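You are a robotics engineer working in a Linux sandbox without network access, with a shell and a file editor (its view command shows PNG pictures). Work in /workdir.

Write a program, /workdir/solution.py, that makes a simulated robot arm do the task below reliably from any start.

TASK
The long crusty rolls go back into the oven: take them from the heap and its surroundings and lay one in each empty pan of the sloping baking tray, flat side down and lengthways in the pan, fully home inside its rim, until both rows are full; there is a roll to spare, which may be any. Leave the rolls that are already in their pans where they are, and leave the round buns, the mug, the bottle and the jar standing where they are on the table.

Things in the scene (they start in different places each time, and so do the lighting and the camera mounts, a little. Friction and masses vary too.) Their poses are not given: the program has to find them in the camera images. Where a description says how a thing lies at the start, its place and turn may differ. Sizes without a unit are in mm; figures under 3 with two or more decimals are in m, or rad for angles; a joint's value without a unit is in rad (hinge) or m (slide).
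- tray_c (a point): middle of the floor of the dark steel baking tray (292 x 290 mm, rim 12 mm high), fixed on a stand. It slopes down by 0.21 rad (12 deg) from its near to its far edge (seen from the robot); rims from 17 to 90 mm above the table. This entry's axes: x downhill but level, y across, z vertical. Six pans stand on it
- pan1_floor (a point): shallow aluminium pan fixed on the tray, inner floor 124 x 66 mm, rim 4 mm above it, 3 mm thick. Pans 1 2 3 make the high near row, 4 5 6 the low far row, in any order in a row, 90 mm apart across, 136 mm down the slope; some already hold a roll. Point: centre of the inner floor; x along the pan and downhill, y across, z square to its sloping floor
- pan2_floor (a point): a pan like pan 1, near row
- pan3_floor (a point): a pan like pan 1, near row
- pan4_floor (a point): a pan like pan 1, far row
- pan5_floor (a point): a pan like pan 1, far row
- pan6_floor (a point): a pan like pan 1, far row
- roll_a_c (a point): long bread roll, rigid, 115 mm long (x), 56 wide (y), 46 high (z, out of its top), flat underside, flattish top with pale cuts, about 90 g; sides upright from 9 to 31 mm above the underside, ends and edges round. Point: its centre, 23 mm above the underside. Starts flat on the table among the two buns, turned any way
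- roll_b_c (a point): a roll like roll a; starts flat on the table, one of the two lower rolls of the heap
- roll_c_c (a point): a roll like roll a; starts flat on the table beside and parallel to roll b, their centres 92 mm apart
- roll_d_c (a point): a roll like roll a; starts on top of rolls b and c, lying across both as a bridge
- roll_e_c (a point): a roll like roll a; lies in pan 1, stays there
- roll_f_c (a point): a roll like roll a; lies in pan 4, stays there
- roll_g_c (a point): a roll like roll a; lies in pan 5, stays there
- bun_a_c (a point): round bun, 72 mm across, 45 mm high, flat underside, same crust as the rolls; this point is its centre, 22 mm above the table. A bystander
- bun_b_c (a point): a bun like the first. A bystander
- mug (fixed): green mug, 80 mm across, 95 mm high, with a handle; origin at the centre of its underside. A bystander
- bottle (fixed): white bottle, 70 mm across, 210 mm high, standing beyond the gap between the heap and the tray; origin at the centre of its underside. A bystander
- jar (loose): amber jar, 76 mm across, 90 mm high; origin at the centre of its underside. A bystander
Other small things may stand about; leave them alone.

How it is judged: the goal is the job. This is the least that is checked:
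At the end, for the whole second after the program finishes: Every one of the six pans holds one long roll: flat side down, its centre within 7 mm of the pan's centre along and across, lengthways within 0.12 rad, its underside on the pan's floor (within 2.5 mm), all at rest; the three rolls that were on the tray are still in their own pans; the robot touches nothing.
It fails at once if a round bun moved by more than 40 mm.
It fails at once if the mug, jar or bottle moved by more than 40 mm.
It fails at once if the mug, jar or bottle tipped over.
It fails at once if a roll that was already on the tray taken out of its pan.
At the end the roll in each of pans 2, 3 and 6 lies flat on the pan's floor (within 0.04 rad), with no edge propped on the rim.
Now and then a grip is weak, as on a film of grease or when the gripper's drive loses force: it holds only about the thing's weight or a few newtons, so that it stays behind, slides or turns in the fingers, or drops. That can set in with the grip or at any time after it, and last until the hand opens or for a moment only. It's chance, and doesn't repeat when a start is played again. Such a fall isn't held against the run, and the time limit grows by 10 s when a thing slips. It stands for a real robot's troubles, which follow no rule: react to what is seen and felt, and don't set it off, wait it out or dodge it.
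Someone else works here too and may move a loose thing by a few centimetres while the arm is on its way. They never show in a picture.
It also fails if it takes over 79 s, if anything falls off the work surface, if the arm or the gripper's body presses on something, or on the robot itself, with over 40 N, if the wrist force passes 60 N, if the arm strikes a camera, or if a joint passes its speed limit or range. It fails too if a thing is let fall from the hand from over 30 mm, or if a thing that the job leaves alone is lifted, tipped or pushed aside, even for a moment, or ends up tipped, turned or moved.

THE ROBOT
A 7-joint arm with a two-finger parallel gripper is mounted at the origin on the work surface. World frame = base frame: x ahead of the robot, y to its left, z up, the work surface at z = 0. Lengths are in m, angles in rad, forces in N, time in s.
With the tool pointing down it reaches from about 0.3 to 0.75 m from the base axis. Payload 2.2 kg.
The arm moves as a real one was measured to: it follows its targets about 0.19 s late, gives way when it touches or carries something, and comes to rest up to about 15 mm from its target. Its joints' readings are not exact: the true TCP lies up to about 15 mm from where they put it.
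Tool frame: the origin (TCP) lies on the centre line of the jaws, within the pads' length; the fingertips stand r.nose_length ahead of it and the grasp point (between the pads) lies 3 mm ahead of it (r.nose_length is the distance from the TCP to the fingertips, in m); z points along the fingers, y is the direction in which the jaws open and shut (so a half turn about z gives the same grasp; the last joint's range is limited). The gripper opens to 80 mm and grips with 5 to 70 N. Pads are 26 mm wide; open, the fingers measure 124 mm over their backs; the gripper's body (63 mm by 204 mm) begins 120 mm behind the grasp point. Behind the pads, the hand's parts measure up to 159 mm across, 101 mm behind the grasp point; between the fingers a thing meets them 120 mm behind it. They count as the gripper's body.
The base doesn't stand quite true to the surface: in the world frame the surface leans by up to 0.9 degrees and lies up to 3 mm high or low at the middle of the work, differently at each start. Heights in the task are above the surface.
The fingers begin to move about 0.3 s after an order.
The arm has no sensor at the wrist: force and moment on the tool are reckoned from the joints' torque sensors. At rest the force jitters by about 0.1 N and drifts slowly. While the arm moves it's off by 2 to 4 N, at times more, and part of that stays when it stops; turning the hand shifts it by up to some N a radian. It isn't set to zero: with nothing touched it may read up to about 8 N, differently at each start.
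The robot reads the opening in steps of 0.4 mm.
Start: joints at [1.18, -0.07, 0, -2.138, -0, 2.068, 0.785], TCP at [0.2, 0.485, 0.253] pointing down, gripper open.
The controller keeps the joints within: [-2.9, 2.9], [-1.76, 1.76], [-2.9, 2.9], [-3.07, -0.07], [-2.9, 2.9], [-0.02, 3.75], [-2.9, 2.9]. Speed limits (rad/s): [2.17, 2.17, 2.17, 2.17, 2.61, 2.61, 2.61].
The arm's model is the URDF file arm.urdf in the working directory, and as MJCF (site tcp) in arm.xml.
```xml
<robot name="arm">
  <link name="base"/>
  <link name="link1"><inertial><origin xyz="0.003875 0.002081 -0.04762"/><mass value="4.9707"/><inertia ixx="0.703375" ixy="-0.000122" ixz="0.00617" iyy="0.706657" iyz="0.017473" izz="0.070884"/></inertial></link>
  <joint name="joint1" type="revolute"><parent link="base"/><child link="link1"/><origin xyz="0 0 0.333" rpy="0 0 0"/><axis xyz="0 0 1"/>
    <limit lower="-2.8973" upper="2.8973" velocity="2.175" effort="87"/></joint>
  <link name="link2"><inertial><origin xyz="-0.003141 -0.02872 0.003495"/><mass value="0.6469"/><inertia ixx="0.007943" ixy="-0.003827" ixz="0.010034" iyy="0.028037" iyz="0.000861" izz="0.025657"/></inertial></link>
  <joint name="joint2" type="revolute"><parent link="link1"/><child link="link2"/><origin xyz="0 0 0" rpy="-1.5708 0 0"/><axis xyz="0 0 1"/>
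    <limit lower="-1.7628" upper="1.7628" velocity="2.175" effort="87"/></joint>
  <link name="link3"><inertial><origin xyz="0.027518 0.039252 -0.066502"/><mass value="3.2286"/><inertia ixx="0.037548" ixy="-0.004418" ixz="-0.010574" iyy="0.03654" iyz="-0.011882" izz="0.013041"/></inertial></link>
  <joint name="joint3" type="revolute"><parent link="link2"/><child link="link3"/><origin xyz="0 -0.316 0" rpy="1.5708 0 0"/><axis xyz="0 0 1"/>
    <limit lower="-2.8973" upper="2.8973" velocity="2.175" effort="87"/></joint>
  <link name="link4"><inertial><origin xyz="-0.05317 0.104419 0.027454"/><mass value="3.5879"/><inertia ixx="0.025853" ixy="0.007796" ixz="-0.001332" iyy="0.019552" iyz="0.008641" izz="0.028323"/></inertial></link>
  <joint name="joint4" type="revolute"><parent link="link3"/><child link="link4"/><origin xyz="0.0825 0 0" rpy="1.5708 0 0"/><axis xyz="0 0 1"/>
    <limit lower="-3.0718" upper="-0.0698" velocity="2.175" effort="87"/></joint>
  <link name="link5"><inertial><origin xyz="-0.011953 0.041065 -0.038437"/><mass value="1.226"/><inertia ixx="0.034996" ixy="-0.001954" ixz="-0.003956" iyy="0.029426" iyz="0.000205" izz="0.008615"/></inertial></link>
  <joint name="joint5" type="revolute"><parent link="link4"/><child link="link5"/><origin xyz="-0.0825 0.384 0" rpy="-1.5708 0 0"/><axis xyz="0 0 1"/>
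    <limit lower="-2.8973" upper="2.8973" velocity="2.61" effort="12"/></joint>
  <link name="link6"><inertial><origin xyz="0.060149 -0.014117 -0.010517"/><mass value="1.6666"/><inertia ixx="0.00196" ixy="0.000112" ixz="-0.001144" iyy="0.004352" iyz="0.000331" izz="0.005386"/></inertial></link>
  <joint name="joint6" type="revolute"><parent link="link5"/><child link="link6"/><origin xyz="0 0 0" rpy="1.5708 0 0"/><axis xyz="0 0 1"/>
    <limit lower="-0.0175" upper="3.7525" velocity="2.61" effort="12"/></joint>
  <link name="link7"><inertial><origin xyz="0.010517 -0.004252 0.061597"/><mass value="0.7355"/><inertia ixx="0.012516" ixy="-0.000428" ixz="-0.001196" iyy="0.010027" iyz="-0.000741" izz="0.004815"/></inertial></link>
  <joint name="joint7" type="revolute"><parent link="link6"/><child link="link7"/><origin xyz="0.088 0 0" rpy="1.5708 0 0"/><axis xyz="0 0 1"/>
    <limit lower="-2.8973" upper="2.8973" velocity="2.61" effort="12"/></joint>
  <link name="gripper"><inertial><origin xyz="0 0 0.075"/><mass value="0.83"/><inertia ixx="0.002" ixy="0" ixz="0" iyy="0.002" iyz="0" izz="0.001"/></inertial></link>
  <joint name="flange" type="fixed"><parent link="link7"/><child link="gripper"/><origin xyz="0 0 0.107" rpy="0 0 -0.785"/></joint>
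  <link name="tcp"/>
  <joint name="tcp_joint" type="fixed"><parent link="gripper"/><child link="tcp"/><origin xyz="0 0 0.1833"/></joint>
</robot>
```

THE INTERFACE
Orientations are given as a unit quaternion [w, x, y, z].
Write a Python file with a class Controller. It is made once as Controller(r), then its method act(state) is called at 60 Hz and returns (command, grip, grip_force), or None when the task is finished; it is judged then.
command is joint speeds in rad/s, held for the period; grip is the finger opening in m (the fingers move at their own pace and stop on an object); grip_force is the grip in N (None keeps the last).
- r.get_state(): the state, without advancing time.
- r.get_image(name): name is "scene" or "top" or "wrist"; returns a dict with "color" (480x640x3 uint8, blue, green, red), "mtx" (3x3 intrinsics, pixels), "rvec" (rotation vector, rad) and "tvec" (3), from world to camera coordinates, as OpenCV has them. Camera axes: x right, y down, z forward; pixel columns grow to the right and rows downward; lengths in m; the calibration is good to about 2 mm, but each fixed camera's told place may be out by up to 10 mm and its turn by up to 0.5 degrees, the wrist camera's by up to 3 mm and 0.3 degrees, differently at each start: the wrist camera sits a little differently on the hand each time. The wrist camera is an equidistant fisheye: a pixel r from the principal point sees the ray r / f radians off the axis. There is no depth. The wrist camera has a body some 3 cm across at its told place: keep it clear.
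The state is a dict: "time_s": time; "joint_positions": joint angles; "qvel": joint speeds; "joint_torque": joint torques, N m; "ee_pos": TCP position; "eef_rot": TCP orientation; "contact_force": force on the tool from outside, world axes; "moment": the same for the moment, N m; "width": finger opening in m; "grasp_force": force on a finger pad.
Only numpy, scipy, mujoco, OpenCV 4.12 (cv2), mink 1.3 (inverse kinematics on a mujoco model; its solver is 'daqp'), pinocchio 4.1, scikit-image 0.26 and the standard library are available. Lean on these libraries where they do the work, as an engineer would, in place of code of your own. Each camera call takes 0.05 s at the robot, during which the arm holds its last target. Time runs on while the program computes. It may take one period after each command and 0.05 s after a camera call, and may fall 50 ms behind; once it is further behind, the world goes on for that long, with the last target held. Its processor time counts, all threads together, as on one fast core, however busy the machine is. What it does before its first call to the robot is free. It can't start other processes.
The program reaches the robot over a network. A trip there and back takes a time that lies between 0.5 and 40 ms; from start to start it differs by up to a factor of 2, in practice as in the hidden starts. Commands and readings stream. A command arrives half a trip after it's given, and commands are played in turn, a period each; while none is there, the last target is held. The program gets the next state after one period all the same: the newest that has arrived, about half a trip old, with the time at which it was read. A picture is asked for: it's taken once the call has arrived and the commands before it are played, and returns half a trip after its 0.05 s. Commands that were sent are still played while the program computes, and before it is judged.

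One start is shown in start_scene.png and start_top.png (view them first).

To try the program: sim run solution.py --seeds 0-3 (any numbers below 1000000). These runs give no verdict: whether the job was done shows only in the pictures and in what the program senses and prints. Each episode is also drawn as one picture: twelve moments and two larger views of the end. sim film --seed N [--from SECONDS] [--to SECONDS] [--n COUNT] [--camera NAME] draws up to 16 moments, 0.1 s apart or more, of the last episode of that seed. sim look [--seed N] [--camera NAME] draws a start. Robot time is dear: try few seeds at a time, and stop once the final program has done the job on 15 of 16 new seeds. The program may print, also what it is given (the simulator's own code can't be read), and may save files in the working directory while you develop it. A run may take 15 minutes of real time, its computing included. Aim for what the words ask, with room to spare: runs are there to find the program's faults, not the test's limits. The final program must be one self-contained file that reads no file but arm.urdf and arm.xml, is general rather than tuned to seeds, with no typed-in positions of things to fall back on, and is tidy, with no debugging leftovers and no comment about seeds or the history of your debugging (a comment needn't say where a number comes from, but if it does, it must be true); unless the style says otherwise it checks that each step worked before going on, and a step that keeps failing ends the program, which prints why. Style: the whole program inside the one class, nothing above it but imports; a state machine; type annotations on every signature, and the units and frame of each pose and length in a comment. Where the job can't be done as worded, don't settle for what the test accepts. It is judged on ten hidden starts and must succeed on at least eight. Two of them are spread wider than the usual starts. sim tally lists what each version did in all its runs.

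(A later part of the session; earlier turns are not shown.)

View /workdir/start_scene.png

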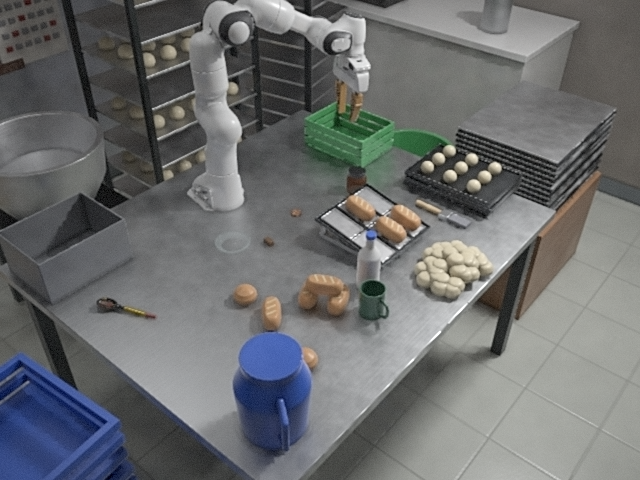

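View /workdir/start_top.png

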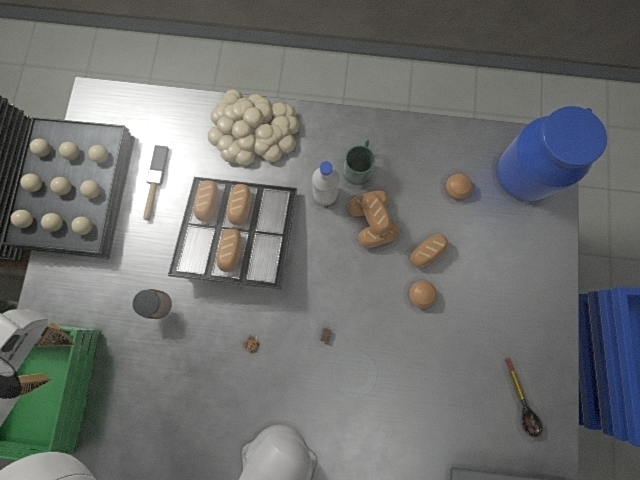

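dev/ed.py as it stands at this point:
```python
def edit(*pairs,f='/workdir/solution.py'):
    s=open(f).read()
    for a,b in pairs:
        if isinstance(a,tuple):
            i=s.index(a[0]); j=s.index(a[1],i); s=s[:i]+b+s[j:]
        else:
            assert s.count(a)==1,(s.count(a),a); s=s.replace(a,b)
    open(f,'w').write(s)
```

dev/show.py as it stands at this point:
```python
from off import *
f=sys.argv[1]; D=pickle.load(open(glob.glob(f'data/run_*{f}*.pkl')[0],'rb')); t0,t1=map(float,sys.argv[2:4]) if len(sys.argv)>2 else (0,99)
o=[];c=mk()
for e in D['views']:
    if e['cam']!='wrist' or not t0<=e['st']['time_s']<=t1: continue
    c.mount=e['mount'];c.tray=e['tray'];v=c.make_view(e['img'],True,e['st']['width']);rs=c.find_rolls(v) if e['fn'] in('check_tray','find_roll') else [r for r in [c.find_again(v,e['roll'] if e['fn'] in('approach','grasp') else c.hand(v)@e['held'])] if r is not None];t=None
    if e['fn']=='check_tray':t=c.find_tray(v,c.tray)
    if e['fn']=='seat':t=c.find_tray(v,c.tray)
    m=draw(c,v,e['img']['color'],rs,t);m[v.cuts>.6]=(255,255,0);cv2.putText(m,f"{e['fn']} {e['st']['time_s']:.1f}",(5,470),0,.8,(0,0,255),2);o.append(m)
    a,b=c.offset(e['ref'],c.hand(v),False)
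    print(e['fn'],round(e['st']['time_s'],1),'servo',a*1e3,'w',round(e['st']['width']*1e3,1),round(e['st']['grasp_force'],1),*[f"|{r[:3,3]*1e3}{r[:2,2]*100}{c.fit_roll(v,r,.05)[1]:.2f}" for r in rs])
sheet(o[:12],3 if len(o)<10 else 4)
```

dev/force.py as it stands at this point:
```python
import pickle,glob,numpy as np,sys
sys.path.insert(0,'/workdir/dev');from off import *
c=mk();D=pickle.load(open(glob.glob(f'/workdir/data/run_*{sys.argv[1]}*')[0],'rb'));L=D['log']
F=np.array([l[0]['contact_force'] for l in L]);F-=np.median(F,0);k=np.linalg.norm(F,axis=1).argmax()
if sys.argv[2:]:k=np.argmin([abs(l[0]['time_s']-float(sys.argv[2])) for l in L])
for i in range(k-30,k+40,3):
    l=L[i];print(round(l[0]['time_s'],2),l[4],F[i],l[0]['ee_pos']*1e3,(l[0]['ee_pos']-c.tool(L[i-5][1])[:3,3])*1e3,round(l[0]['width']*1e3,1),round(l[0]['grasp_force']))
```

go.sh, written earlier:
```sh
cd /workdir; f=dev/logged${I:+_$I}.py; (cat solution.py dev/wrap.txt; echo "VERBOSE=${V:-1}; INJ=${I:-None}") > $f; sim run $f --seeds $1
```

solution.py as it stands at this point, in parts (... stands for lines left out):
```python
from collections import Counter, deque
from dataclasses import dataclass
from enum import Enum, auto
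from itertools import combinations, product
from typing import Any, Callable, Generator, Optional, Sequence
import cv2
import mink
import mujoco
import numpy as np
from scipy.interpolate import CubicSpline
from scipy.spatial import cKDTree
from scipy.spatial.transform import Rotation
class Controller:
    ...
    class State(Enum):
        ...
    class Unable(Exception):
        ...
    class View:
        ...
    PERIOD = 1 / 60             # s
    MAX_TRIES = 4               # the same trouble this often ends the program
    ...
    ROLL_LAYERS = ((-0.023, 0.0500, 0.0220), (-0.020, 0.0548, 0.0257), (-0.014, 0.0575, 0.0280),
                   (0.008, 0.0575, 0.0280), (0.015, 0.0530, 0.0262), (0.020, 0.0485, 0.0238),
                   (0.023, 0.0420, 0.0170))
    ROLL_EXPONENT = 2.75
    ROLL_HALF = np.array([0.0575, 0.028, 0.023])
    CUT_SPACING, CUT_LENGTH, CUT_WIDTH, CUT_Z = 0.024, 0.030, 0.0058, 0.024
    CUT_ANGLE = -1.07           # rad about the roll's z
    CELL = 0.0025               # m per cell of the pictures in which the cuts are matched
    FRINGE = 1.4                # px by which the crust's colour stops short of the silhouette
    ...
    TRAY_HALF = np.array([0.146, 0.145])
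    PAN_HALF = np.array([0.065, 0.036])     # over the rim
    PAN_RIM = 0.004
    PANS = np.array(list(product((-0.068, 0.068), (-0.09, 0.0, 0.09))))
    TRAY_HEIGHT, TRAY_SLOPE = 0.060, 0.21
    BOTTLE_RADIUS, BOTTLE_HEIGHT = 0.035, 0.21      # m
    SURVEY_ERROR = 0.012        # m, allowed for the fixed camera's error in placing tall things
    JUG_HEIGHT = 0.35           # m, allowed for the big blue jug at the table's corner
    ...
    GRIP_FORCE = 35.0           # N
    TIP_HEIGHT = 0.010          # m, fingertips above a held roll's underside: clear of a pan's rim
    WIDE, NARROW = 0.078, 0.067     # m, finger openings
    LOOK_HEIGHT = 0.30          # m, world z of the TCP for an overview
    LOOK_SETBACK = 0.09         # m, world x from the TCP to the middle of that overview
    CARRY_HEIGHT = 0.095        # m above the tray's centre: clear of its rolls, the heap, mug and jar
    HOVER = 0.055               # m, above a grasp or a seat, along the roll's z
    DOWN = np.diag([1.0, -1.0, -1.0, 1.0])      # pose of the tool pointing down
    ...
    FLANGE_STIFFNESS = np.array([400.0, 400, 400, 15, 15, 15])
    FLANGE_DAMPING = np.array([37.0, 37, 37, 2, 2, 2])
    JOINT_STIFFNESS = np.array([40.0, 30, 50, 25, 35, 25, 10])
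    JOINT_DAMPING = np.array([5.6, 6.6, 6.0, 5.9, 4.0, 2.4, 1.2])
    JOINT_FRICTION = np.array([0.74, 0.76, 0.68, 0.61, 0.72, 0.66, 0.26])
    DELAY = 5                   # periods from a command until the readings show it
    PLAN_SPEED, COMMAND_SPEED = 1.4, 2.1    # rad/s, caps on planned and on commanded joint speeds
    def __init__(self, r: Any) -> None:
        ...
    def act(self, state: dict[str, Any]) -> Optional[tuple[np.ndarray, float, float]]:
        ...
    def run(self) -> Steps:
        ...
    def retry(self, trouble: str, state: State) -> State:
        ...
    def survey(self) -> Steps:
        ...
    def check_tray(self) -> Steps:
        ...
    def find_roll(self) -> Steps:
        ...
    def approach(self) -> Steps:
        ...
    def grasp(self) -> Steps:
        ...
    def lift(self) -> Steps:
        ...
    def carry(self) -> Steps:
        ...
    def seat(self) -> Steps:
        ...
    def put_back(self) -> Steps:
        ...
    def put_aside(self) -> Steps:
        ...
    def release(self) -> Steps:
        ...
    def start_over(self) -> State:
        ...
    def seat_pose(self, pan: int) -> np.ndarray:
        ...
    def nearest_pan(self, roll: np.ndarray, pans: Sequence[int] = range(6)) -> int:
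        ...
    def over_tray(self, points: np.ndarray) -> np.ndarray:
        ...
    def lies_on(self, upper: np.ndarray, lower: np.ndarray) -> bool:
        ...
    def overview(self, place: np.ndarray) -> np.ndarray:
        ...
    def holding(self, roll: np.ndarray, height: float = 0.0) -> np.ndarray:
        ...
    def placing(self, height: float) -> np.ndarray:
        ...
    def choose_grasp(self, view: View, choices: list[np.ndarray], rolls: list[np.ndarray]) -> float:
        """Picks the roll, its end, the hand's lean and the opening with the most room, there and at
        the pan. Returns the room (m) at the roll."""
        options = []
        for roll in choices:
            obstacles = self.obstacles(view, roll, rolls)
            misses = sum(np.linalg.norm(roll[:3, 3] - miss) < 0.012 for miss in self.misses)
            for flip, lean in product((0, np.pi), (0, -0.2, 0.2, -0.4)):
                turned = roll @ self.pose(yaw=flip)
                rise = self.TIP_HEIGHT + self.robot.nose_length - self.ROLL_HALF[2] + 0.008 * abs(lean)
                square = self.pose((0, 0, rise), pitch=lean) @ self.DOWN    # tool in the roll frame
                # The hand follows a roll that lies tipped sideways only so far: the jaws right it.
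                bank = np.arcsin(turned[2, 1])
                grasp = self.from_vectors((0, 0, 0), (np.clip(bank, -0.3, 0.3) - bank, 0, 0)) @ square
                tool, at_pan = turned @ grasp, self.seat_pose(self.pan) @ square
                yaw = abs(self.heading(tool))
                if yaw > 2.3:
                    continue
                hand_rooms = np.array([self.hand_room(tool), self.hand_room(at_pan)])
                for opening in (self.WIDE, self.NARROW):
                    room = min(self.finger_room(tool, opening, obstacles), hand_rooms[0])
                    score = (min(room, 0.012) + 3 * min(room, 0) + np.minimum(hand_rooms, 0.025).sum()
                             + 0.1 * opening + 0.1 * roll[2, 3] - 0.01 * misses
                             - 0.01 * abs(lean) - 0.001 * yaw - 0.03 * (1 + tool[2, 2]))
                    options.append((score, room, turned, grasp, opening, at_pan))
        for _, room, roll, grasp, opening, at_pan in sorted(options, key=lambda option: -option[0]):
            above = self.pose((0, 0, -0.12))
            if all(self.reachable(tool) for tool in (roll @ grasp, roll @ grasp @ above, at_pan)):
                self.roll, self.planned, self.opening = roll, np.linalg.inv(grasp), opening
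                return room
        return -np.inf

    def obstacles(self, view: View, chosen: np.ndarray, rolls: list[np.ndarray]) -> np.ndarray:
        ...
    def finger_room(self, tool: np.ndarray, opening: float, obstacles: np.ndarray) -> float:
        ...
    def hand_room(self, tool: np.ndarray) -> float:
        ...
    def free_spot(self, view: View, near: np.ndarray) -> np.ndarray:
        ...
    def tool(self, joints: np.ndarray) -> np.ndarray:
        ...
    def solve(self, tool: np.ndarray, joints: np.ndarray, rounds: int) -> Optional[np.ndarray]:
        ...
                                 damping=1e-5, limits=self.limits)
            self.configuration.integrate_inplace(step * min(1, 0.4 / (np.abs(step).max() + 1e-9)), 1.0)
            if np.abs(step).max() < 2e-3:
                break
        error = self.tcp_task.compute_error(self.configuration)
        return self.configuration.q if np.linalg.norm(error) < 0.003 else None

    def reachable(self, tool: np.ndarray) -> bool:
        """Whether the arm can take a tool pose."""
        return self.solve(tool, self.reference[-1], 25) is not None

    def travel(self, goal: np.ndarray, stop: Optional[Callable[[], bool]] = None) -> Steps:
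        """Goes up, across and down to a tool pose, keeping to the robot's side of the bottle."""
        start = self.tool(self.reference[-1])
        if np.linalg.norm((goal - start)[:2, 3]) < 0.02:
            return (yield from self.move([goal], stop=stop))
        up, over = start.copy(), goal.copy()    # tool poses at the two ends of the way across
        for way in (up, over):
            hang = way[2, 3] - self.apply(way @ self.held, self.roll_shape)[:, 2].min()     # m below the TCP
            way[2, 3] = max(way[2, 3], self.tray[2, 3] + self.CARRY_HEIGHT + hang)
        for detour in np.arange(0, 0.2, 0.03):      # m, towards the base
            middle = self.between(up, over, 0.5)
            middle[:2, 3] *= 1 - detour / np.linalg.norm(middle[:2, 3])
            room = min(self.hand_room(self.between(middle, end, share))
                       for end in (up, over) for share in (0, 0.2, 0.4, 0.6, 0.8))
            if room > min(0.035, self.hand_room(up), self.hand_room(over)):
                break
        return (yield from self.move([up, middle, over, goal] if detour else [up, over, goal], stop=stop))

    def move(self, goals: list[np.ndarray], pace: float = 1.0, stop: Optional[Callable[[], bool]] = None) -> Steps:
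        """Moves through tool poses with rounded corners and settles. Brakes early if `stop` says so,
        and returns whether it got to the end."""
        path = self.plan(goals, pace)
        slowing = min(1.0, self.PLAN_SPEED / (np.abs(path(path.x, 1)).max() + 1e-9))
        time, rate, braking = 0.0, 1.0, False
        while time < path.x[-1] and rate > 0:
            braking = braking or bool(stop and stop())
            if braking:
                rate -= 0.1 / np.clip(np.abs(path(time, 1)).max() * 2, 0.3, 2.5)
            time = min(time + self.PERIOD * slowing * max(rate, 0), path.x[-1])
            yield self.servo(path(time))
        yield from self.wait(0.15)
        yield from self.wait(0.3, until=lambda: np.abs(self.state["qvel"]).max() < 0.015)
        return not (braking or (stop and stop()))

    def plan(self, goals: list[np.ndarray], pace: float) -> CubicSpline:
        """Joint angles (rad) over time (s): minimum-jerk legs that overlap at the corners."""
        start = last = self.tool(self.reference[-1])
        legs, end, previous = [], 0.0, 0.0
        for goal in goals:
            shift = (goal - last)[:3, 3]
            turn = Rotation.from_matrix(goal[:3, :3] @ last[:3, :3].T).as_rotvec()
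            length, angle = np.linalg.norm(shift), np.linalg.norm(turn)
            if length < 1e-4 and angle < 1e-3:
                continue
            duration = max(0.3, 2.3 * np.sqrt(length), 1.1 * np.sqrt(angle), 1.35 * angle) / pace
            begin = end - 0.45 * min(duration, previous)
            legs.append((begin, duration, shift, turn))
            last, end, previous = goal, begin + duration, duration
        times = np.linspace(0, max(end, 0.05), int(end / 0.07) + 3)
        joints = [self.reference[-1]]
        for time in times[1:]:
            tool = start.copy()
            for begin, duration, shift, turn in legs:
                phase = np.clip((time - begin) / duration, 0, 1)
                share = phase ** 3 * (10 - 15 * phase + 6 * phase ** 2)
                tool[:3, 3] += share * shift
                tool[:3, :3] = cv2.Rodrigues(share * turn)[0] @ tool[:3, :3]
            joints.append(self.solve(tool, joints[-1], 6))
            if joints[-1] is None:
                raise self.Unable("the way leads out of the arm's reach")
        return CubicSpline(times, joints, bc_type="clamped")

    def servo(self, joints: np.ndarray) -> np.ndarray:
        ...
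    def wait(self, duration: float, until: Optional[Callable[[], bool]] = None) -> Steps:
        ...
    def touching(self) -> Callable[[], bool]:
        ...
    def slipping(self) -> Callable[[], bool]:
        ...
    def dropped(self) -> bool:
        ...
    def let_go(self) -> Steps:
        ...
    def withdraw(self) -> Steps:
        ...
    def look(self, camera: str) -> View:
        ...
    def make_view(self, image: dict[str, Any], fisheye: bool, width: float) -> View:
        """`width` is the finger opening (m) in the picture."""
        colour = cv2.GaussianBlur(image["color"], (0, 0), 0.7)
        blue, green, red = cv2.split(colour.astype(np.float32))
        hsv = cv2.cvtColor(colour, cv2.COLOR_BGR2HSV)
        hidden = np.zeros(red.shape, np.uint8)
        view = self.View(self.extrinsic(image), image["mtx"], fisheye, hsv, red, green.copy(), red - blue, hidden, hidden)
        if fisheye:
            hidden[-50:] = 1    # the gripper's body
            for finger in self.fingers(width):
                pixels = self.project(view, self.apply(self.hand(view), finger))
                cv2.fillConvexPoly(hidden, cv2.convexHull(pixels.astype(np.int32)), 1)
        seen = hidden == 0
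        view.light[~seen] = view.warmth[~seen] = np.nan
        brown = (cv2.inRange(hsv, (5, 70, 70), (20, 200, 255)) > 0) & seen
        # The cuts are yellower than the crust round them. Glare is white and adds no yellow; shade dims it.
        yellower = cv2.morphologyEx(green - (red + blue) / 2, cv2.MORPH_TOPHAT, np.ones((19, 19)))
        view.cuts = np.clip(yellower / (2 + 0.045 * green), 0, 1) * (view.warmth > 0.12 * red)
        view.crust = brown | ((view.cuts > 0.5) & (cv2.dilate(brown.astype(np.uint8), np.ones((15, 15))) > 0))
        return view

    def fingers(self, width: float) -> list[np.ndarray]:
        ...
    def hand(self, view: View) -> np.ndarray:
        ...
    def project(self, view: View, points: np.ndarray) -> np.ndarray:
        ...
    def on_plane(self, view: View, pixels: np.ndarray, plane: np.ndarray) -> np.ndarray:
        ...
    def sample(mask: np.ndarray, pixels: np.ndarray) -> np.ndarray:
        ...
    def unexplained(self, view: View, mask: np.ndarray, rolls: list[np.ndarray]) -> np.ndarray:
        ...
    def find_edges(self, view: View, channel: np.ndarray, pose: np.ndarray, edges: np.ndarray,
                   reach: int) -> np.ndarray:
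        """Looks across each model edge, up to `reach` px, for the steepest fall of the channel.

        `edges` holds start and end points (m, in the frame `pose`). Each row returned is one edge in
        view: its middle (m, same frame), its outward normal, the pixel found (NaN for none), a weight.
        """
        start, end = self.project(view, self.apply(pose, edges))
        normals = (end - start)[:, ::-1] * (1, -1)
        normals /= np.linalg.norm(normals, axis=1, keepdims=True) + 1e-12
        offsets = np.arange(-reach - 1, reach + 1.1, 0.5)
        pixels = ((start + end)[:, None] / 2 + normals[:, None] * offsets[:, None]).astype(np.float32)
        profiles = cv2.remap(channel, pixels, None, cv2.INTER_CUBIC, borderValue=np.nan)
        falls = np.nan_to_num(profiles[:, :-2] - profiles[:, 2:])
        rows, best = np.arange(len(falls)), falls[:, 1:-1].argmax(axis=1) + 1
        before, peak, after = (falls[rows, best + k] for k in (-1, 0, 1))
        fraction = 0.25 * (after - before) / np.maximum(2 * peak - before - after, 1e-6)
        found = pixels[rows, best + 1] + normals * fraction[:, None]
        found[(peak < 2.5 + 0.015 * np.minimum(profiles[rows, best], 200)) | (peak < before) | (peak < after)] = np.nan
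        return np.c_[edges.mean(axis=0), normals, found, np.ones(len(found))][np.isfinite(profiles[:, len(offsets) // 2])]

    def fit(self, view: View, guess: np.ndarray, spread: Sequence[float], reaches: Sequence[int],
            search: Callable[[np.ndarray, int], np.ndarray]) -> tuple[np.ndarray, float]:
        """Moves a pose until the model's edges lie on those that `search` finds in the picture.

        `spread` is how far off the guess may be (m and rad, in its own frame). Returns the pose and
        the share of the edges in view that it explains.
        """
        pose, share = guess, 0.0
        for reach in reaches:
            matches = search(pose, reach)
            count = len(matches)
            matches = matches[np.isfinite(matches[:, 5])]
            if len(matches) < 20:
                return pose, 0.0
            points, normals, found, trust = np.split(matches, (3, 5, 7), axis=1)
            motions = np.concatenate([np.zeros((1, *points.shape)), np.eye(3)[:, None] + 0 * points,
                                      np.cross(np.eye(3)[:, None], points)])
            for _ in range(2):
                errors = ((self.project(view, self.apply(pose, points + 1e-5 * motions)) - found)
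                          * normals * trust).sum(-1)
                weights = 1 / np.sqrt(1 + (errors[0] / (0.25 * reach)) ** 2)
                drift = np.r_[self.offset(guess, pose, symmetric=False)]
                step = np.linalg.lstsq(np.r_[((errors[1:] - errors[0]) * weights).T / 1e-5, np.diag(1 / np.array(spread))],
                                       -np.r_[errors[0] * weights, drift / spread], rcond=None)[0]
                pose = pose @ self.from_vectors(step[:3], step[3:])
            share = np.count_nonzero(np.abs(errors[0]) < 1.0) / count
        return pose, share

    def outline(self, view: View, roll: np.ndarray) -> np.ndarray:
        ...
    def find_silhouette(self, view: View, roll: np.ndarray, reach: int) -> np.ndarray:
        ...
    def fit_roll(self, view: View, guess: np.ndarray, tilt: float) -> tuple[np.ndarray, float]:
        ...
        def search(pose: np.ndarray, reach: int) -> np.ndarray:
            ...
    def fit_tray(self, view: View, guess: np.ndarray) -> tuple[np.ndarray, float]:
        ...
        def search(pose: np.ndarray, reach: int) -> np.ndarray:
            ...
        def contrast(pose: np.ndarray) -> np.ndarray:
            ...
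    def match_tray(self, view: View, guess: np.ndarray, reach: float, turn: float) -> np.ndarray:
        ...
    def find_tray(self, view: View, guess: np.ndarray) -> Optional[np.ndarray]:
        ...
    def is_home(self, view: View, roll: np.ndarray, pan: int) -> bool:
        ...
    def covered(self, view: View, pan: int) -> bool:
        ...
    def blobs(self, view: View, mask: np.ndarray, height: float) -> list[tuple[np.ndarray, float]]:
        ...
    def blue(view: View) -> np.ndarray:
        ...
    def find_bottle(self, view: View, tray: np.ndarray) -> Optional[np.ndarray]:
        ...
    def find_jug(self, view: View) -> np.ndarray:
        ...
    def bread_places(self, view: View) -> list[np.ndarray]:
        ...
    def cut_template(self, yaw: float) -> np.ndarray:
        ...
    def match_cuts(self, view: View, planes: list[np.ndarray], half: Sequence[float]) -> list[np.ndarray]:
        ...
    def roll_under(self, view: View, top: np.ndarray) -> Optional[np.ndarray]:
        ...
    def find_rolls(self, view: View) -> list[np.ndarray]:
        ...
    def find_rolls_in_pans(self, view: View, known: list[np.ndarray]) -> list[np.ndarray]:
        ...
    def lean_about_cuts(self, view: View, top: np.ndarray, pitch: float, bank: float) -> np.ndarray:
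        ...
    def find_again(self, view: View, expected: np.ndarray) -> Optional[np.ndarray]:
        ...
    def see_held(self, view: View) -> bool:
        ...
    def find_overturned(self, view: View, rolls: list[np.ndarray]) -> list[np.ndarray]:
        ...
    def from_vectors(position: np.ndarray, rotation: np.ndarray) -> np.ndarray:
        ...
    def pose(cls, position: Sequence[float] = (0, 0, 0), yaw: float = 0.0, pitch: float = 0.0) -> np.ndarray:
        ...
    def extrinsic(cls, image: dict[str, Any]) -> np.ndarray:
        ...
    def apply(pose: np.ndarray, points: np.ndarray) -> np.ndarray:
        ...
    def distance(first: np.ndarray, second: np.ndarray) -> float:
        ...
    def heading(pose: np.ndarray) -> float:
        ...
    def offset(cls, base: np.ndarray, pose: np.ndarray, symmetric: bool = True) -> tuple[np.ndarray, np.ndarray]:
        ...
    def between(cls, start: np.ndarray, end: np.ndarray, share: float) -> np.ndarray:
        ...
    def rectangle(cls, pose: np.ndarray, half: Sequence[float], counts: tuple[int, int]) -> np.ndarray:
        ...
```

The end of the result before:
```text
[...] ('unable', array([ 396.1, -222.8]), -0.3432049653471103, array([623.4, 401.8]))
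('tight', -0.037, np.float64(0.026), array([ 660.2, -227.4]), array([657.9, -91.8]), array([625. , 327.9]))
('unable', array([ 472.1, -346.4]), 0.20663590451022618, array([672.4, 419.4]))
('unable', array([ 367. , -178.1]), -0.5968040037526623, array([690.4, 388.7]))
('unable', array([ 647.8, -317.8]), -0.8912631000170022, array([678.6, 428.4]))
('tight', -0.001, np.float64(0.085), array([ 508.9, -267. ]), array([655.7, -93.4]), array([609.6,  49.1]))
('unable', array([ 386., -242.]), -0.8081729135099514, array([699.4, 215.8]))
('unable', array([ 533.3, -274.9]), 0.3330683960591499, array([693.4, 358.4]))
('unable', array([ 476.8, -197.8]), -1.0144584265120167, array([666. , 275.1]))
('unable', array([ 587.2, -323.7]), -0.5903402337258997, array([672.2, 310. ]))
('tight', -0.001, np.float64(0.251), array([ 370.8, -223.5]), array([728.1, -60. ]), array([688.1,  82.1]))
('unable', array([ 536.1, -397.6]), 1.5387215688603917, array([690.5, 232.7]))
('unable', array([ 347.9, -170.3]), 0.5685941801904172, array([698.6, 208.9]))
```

```bash
cd /workdir/dev; python - <<'E'
from ed import edit
edit(
(("    def reachable(","    def move("),'''    def reachable(self, tool: np.ndarray) -> bool:
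        """Whether the arm can take a tool pose, and come to it from above, with some reach to spare."""
        over = self.raised(tool @ self.pose((0, 0, -self.HOVER)))
        over[:2, 3] *= 1.015
        return all(self.solve(pose, self.reference[-1], 25) is not None for pose in (tool, over))

    def raised(self, tool: np.ndarray) -> np.ndarray:
        """A tool pose moved straight up until the fingers and a held roll are at carrying height."""
        lowest = self.apply(tool @ self.held, self.roll_shape)[:, 2].min()      # m, world z
        return self.pose((0, 0, max(self.tray[2, 3] + self.CARRY_HEIGHT - lowest, 0))) @ tool

    def travel(self, goal: np.ndarray, stop: Optional[Callable[[], bool]] = None) -> Steps:
        """Goes up, across and down to a tool pose, keeping to the robot's side of the bottle."""
        start = self.tool(self.reference[-1])
        if np.linalg.norm((goal - start)[:2, 3]) < 0.02:
            return (yield from self.move([goal], stop=stop))
        up, over = self.raised(start), self.raised(goal)
        routes = [[up, over, goal]]
        for detour, share in product((0.04, 0.08, 0.12, 0.17), (0.5, 0.3, 0.7, 0.12, 0.88)):    # m; of the way
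            via = self.between(up, over, share)
            via[:2, 3] *= max(1 - detour / np.linalg.norm(via[:2, 3]), 0.33 / np.linalg.norm(via[:2, 3]))
            routes.append([up, via, over, goal])
        enough = min(0.035, *(self.hand_room(tool) - 0.002 for tool in (start, up, over, goal)))    # m
        rooms: list[float] = []
        for route in routes:
            rooms.append(min(self.hand_room(tool) for tool in self.trace(route, 1.0)[1]))
            if rooms[-1] > enough:
                break
        return (yield from self.move(routes[int(np.argmax(rooms))], stop=stop))

'''),
('''    def plan(self, goals: list[np.ndarray], pace: float) -> CubicSpline:
        """Joint angles (rad) over time (s): minimum-jerk legs that overlap at the corners."""
''','''    def trace(self, goals: list[np.ndarray], pace: float) -> tuple[np.ndarray, list[np.ndarray]]:
        """Times (s) and tool poses along a way: minimum-jerk legs that overlap at the corners."""
'''),
("""        joints = [self.reference[-1]]
        for time in times[1:]:
            tool = start.copy()
""","""        tools = [start.copy() for _ in times]
        for time, tool in zip(times, tools):
"""),
("""            joints.append(self.solve(tool, joints[-1], 6))
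""",'''        return times, tools

    def plan(self, goals: list[np.ndarray], pace: float) -> CubicSpline:
        """Joint angles (rad) over time (s) along a way through tool poses."""
        times, tools = self.trace(goals, pace)
        joints = [self.reference[-1]]
        for tool in tools[1:]:
            joints.append(self.solve(tool, joints[-1], 8))
'''),
("""            above = self.pose((0, 0, -0.12))
            if all(self.reachable(tool) for tool in (roll @ grasp, roll @ grasp @ above, at_pan)):
                self.roll, self.planned, self.opening = roll, np.linalg.inv(grasp), opening
""","""            self.held = np.linalg.inv(grasp)
            if self.reachable(roll @ grasp) and self.reachable(at_pan):
                self.roll, self.planned, self.opening = roll, self.held, opening
"""),
("""        view = self.View(self.extrinsic(image), image["mtx"], fisheye, hsv, red, green.copy(), red - blue, hidden, hidden)
""","""        view = self.View(self.extrinsic(image), image["mtx"], fisheye, hsv, red, light=green.copy(),
                         warmth=red - blue, crust=np.empty(0), cuts=np.empty(0))
"""),
("""        return np.c_[edges.mean(axis=0), normals, found, np.ones(len(found))][np.isfinite(profiles[:, len(offsets) // 2])]
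""","""        in_view = np.isfinite(profiles[:, len(offsets) // 2])
        return np.c_[edges.mean(axis=0), normals, found, np.ones(len(found))][in_view]
"""),
("""                step = np.linalg.lstsq(np.r_[((errors[1:] - errors[0]) * weights).T / 1e-5, np.diag(1 / np.array(spread))],
""","""                slopes = ((errors[1:] - errors[0]) * weights).T / 1e-5
                step = np.linalg.lstsq(np.r_[slopes, np.diag(1 / np.array(spread))],
"""),
("            motions = np.concatenate(","            # Gauss-Newton on how the points move (m) for a small shift along, or turn about, each axis.\n            motions = np.concatenate("),
)
E
cd ..; time OMP_NUM_THREADS=1 python dev/t11.py r
```

```text
250
('tight', -0.006, np.float64(-0.006), array([ 628.1, -162.3]), array([666.7, -21.4]), array([703.5, 221.7]))
('tight', -0.003, np.float64(0.026), array([ 660.2, -227.4]), array([657.9, -91.8]), array([625. , 327.9]))
('nograsp', -inf, array([ 367. , -178.1]), array([690.4, 388.7]))
('tight', -0.001, np.float64(0.085), array([ 508.9, -267. ]), array([655.7, -93.4]), array([609.6,  49.1]))
('tight', -0.001, np.float64(0.251), array([ 370.8, -223.5]), array([728.1, -60. ]), array([688.1,  82.1]))

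real	0m15.180s
user	0m57.410s
sys	0m0.347s
```

```bash
cd /workdir; I=0.9 sh dev/go.sh 25 | grep -v drawn; I=0.012 sh dev/go.sh 26 | grep -v drawn
```

```text
seed 25: ran (58.06 s, 4.7 s of it while the program computed)
  peaks (forces smoothed over 0.04 s; joint_speed as a share of its limit): {'wrist_N': 4.29, 'joint_speed': 0.61}
  printed:
    INJECT 7.9083
    8.7 s: the roll fell on the way
    All six pans are full after 56.0 s
    run_1799221222_6509
    SURVEY@0.0 
    CHECK_TRAY@0.0 FIND_ROLL@2.1 (n1 [ 598.8 -198.3   75.7] yaw-0.0 lean-0.0 op0.078 room55 bot97,183 pan2) APPROACH@3.9 GRASP@5.7 LIFT@7.4 CARRY@7.9 
    CHECK_TRAY@8.7 FIND_ROLL@10.4 (n2 [ 645.7 -203.9   32.3] yaw-1.5 lean-0.0 op0.067 room12 bot79,183 pan2) APPROACH@12.2 GRASP@15.3 LIFT@16.9 CARRY@17.5 SEAT@20.4 [ 0.3 -1.2 54.5][ 0.7  0.5 -0.4] [ 0.9 -0.5  8.3][ 0.2  0.2 -0.2] [ 0.1  0.2 -1. ][ 0.2 -0.2 -0. ] RELEASE@22.0 
    CHECK_TRAY@23.3 FIND_ROLL@24.7 (n1 [ 553.3 -216.3   30.5] yaw1.5 lean-0.0 op0.078 room36 bot137,142 pan1) APPROACH@26.6 GRASP@29.6 LIFT@31.3 CARRY@31.8 SEAT@35.7 [ 1.5 -0.6 56. ][0.3 0.  0. ] [ 0.9 -0.9  9. ][ 0.3 -0.1 -0.1] [ 0.2 -0.2 -0.5][ 0.4  0.3 -0.1] RELEASE@37.3 
    CHECK_TRAY@38.6 FIND_ROLL@39.8 (n0 [ 552.2 -215.5   28.5] yaw1.5 lean-0.0 op0.078 room-inf bot137,-21 pan3) (n1 [ 435.9 -393.    30.9] yaw-0.5 lean0.4 op0.078 room214 bot230,25 pan3) APPROACH@43.2 GRASP@45.9 LIFT@47.6 CARRY@48.2 SEAT@50.7 [ 0.6  2.  58.2][-0.   1.4 -0.5] [ 2.7 -2.5  5.8][ 2.2 -0.9  0.7] [ 1.3  1.1 13.5][-2.1 -0.9 -1.4] [ 0.2 -0.5 -1.5][0.3 0.4 0.4] RELEASE@53.1 
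    CHECK_TRAY@54.4
     end 1 [ 0.1 -0.4  1.6] [ 0.1  2.1 -0.5] 1.0 end 2 [ 0.2 -0.7  0.8] [-1.3  0.9 -0.3] 1.0 end 3 [ 1.5 -1.6 -1.4] [-1.  -0.5  0.5] 1.0
    WEAK 8.275 8.7083 27
1 run
seed 26: ran (63.22 s, 3.73 s of it while the program computed)
  peaks (forces smoothed over 0.04 s; joint_speed as a share of its limit): {'wrist_N': 4.65, 'joint_speed': 0.69}
  printed:
    7.9 s: the roll slipped as it was lifted
    INJECT 14.625
    15.2 s: the roll fell on the way
    17.4 s: a roll lies astray on the tray
    34.0 s: the roll slipped as it was lifted
    All six pans are full after 61.2 s
    run_1799221283_9172
    SURVEY@0.0 
    CHECK_TRAY@0.0 FIND_ROLL@2.0 (n2 [ 440.  -239.7   75. ] yaw-0.5 lean-0.0 op0.078 room146 bot178,238 pan5) APPROACH@4.2 GRASP@5.8 LIFT@7.6 PUT_BACK@7.9 APPROACH@9.6 GRASP@10.0 LIFT@11.7 CARRY@12.2 
    CHECK_TRAY@15.2 (n1 [617.1 316.5  64.5] yaw0.1 lean-0.0 op0.067 room1 bot242,238 pan5) APPROACH@17.4 GRASP@19.9 LIFT@21.5 CARRY@22.0 SEAT@22.6 [ 1.2  1.9 59.6][-0.6  0.3 -0.1] [ 0.1 -0.4 10.2][ 0.4  0.2 -0.3] [-0.3 -0.5 -1.1][-0.2 -0.7 -0.1] RELEASE@24.2 
    CHECK_TRAY@25.4 FIND_ROLL@27.6 (n3 [ 481.6 -261.8   28.9] yaw1.0 lean-0.0 op0.067 room12 bot181,283 pan2) APPROACH@29.8 GRASP@32.0 LIFT@33.6 PUT_BACK@34.0 APPROACH@35.8 GRASP@36.2 LIFT@37.8 CARRY@38.3 SEAT@42.3 [ 0.6 -0.7 56.7][-0.8 -0.   0.2] [ 1.  -0.5  9.7][-0.8 -0.1 -0.3] [-0.  -0.2 -1.2][-0.2 -0.  -0.1] RELEASE@43.9 
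    CHECK_TRAY@45.2 FIND_ROLL@46.5 (n2 [ 402.9 -215.2   26.3] yaw1.0 lean-0.0 op0.078 room80 bot229,210 pan1) APPROACH@48.7 GRASP@51.0 LIFT@52.7 CARRY@53.2 SEAT@57.1 [ 0.9  1.2 57. ][-2.  -0.5  0.2] [ 0.9 -0.8  8.7][ 0.6 -0.4 -0.3] [-0.2 -0.1 -1.2][ 0.1 -0.1 -0.3] RELEASE@58.7 
    CHECK_TRAY@60.0
     end 1 [ 0.1 -0.1 -0.5] [ 2.5  1.5 -0.2] 1.0 end 2 [-0.2 -0.5  0.6] [-1.4  1.6 -0. ] 0.97 end 5 [-0.1 -0.7 -0.2] [-1.1 -0.4 -0.6] 0.98
    WEAK 7.625 34.0 45
1 run
```

```bash
cd /workdir; python dev/show.py 2_6509 11 13 >/dev/null; python dev/show.py 2_6509 41 57; python dev/force.py 2_6509 51.6 | cut -c1-120
```

View /workdir/m.png

```text
find_roll 41.8 servo [-0.5 -0.9 -0.3] w 77.9 0.0 |[491.1 -33.5  91.9][19.5  0.2]0.98 |[495.   54.4  91.3][19.8  0.9]0.97
find_roll 43.2 servo [-1.1  0.4 -0. ] w 77.9 0.0 |[499.3  56.4  93.2][19.5  0.6]1.00 |[501.8 145.2  94.5][19.6  0.5]0.98 |[633.5  52.2  65.5][18.9  0.5]0.98 |[ 435.9 -393.    30.9][-0.2  0.7]1.00
approach 45.4 servo [ 1.5  0.  -0.2] w 77.9 0.0 |[ 427.  -390.1   30.2][-0.7  1.2]0.99
approach 45.9 servo [-0.9  0.2  0.3] w 77.9 0.0 |[ 426.7 -390.1   30.3][-0.6  1. ]0.99
grasp 46.9 servo [0.3 0.1 0. ] w 77.9 0.0 |[ 425.  -389.6   29.8][0.6 1.5]0.94
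lift 48.2 servo [-0.8  0.2 -0.2] w 54.1 35.0 |[ 424.7 -387.2   54.3][0.2 1.1]0.92
seat 50.7 servo [-0.2  0.2  0.8] w 54.1 35.0 |[643.4 -32.9 124.6][20.4  0.5]0.99
seat 51.7 servo [-0.2  0.3  0.6] w 54.1 35.0 |[633.6 -35.6  76.6][18.5  1. ]1.00
seat 52.3 servo [ 0.5 -0.6  0. ] w 54.1 35.0 |[632.3 -32.2  81.2][19.4  3.1]0.95
seat 53.1 servo [-0.1  0.7 -0.8] w 54.1 35.0 |[627.7 -34.1  66.9][20.1  0.8]0.97
check_tray 56.0 servo [-0.6  0.3  0.1] w 77.9 0.0 |[502.8  60.4  97.9][20.5  1. ]1.00 |[504.9 150.3  96.8][20.1  1.4]1.00 |[498.9 -29.2  95.5][19.4  0.7]1.00 |[637.3  56.1  68.9][19.2  0.8]0.99 |[637.4 147.2  69.3][18.9  1.4]0.99 |[634.6 -34.3  68.8][18.9  1.2]1.00
51.09 SEAT [ 0.7 -0.2  1.3] [646.6 -34.8 133.6] [-0.4  0.1  0.7] 54.1 35
51.14 SEAT [0.5 0.  0.1] [645.7 -34.7 130. ] [-0.4  0.3  1.6] 54.1 35
51.19 SEAT [0.9 1.1 2.4] [644.4 -34.8 124.5] [-0.5  0.5  2. ] 54.1 35
51.24 SEAT [ 1.8 -1.   1.2] [642.8 -35.1 117.6] [-0.6  0.6  1.8] 54.1 35
51.29 SEAT [0.6 1.3 0.9] [641.2 -35.6 109.9] [-0.9  0.5  1.1] 54.1 35
51.34 SEAT [-0.6  1.1 -0. ] [639.5 -36.1 102.3] [-1.1  0.3  0.2] 54.1 35
51.39 SEAT [-1.1  0.  -1.6] [638.2 -36.7  95.8] [-1.3  0.  -0.8] 54.1 35
51.44 SEAT [-0.7 -0.5 -2.7] [637.4 -37.1  91.1] [-1.2 -0.2 -1.5] 54.1 35
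51.49 SEAT [-0.5 -0.1 -1.8] [637.2 -37.3  88.6] [-0.9 -0.3 -1.5] 54.1 35
51.54 SEAT [-0.8  0.1 -0.9] [637.3 -37.3  88.1] [-0.6 -0.3 -1.1] 54.1 35
51.59 SEAT [-0.  -0.2  0.4] [637.7 -37.4  88.4] [-0.2 -0.3 -0.7] 54.1 35
51.64 SEAT [ 0.2  0.3 -0.2] [637.8 -37.4  88.5] [-0.1 -0.3 -0.7] 54.1 35
51.81 SEAT [-0.  -0.  -1.2] [637.8 -37.4  88.5] [-0.1 -0.3 -0.6] 54.1 35
51.86 SEAT [ 0.1  0.1 -1.2] [637.8 -37.4  88.5] [-0.1 -0.3 -0.7] 54.1 35
51.91 SEAT [ 0.3 -0.2 -0.8] [637.8 -37.4  88.5] [-0.1 -0.4 -0.7] 54.1 35
51.96 SEAT [-0.2 -0.8 -1. ] [637.8 -37.4  88.7] [ 0.  -0.7 -1. ] 54.1 35
52.01 SEAT [-0.9 -1.5 -1.8] [637.4 -37.2  89.1] [ 0.  -0.9 -1.3] 54.1 35
52.06 SEAT [-0.5 -0.6 -2.1] [636.9 -36.5  90. ] [-0.  -0.9 -1.3] 54.1 35
52.11 SEAT [-1.1  0.8 -0.6] [636.6 -35.6  91.1] [ 0.  -0.6 -1.1] 54.1 35
52.16 SEAT [-0.2  0.7 -1.1] [636.5 -34.7  92.2] [ 0.2 -0.1 -0.7] 54.1 35
52.21 SEAT [-0.3  0.6 -1.8] [636.5 -34.   92.8] [ 0.4  0.4 -0.2] 54.1 35
52.26 SEAT [-0.1 -0.7 -1. ] [636.7 -33.9  93.1] [0.6 0.6 0. ] 54.1 35
52.31 SEAT [-0.1 -1.2 -0.8] [636.7 -33.8  93.1] [0.6 0.6 0.1] 54.1 35
52.58 SEAT [ 0.  -0.4 -1.3] [636.7 -33.8  93.1] [0.5 0.6 0. ] 54.1 35
```

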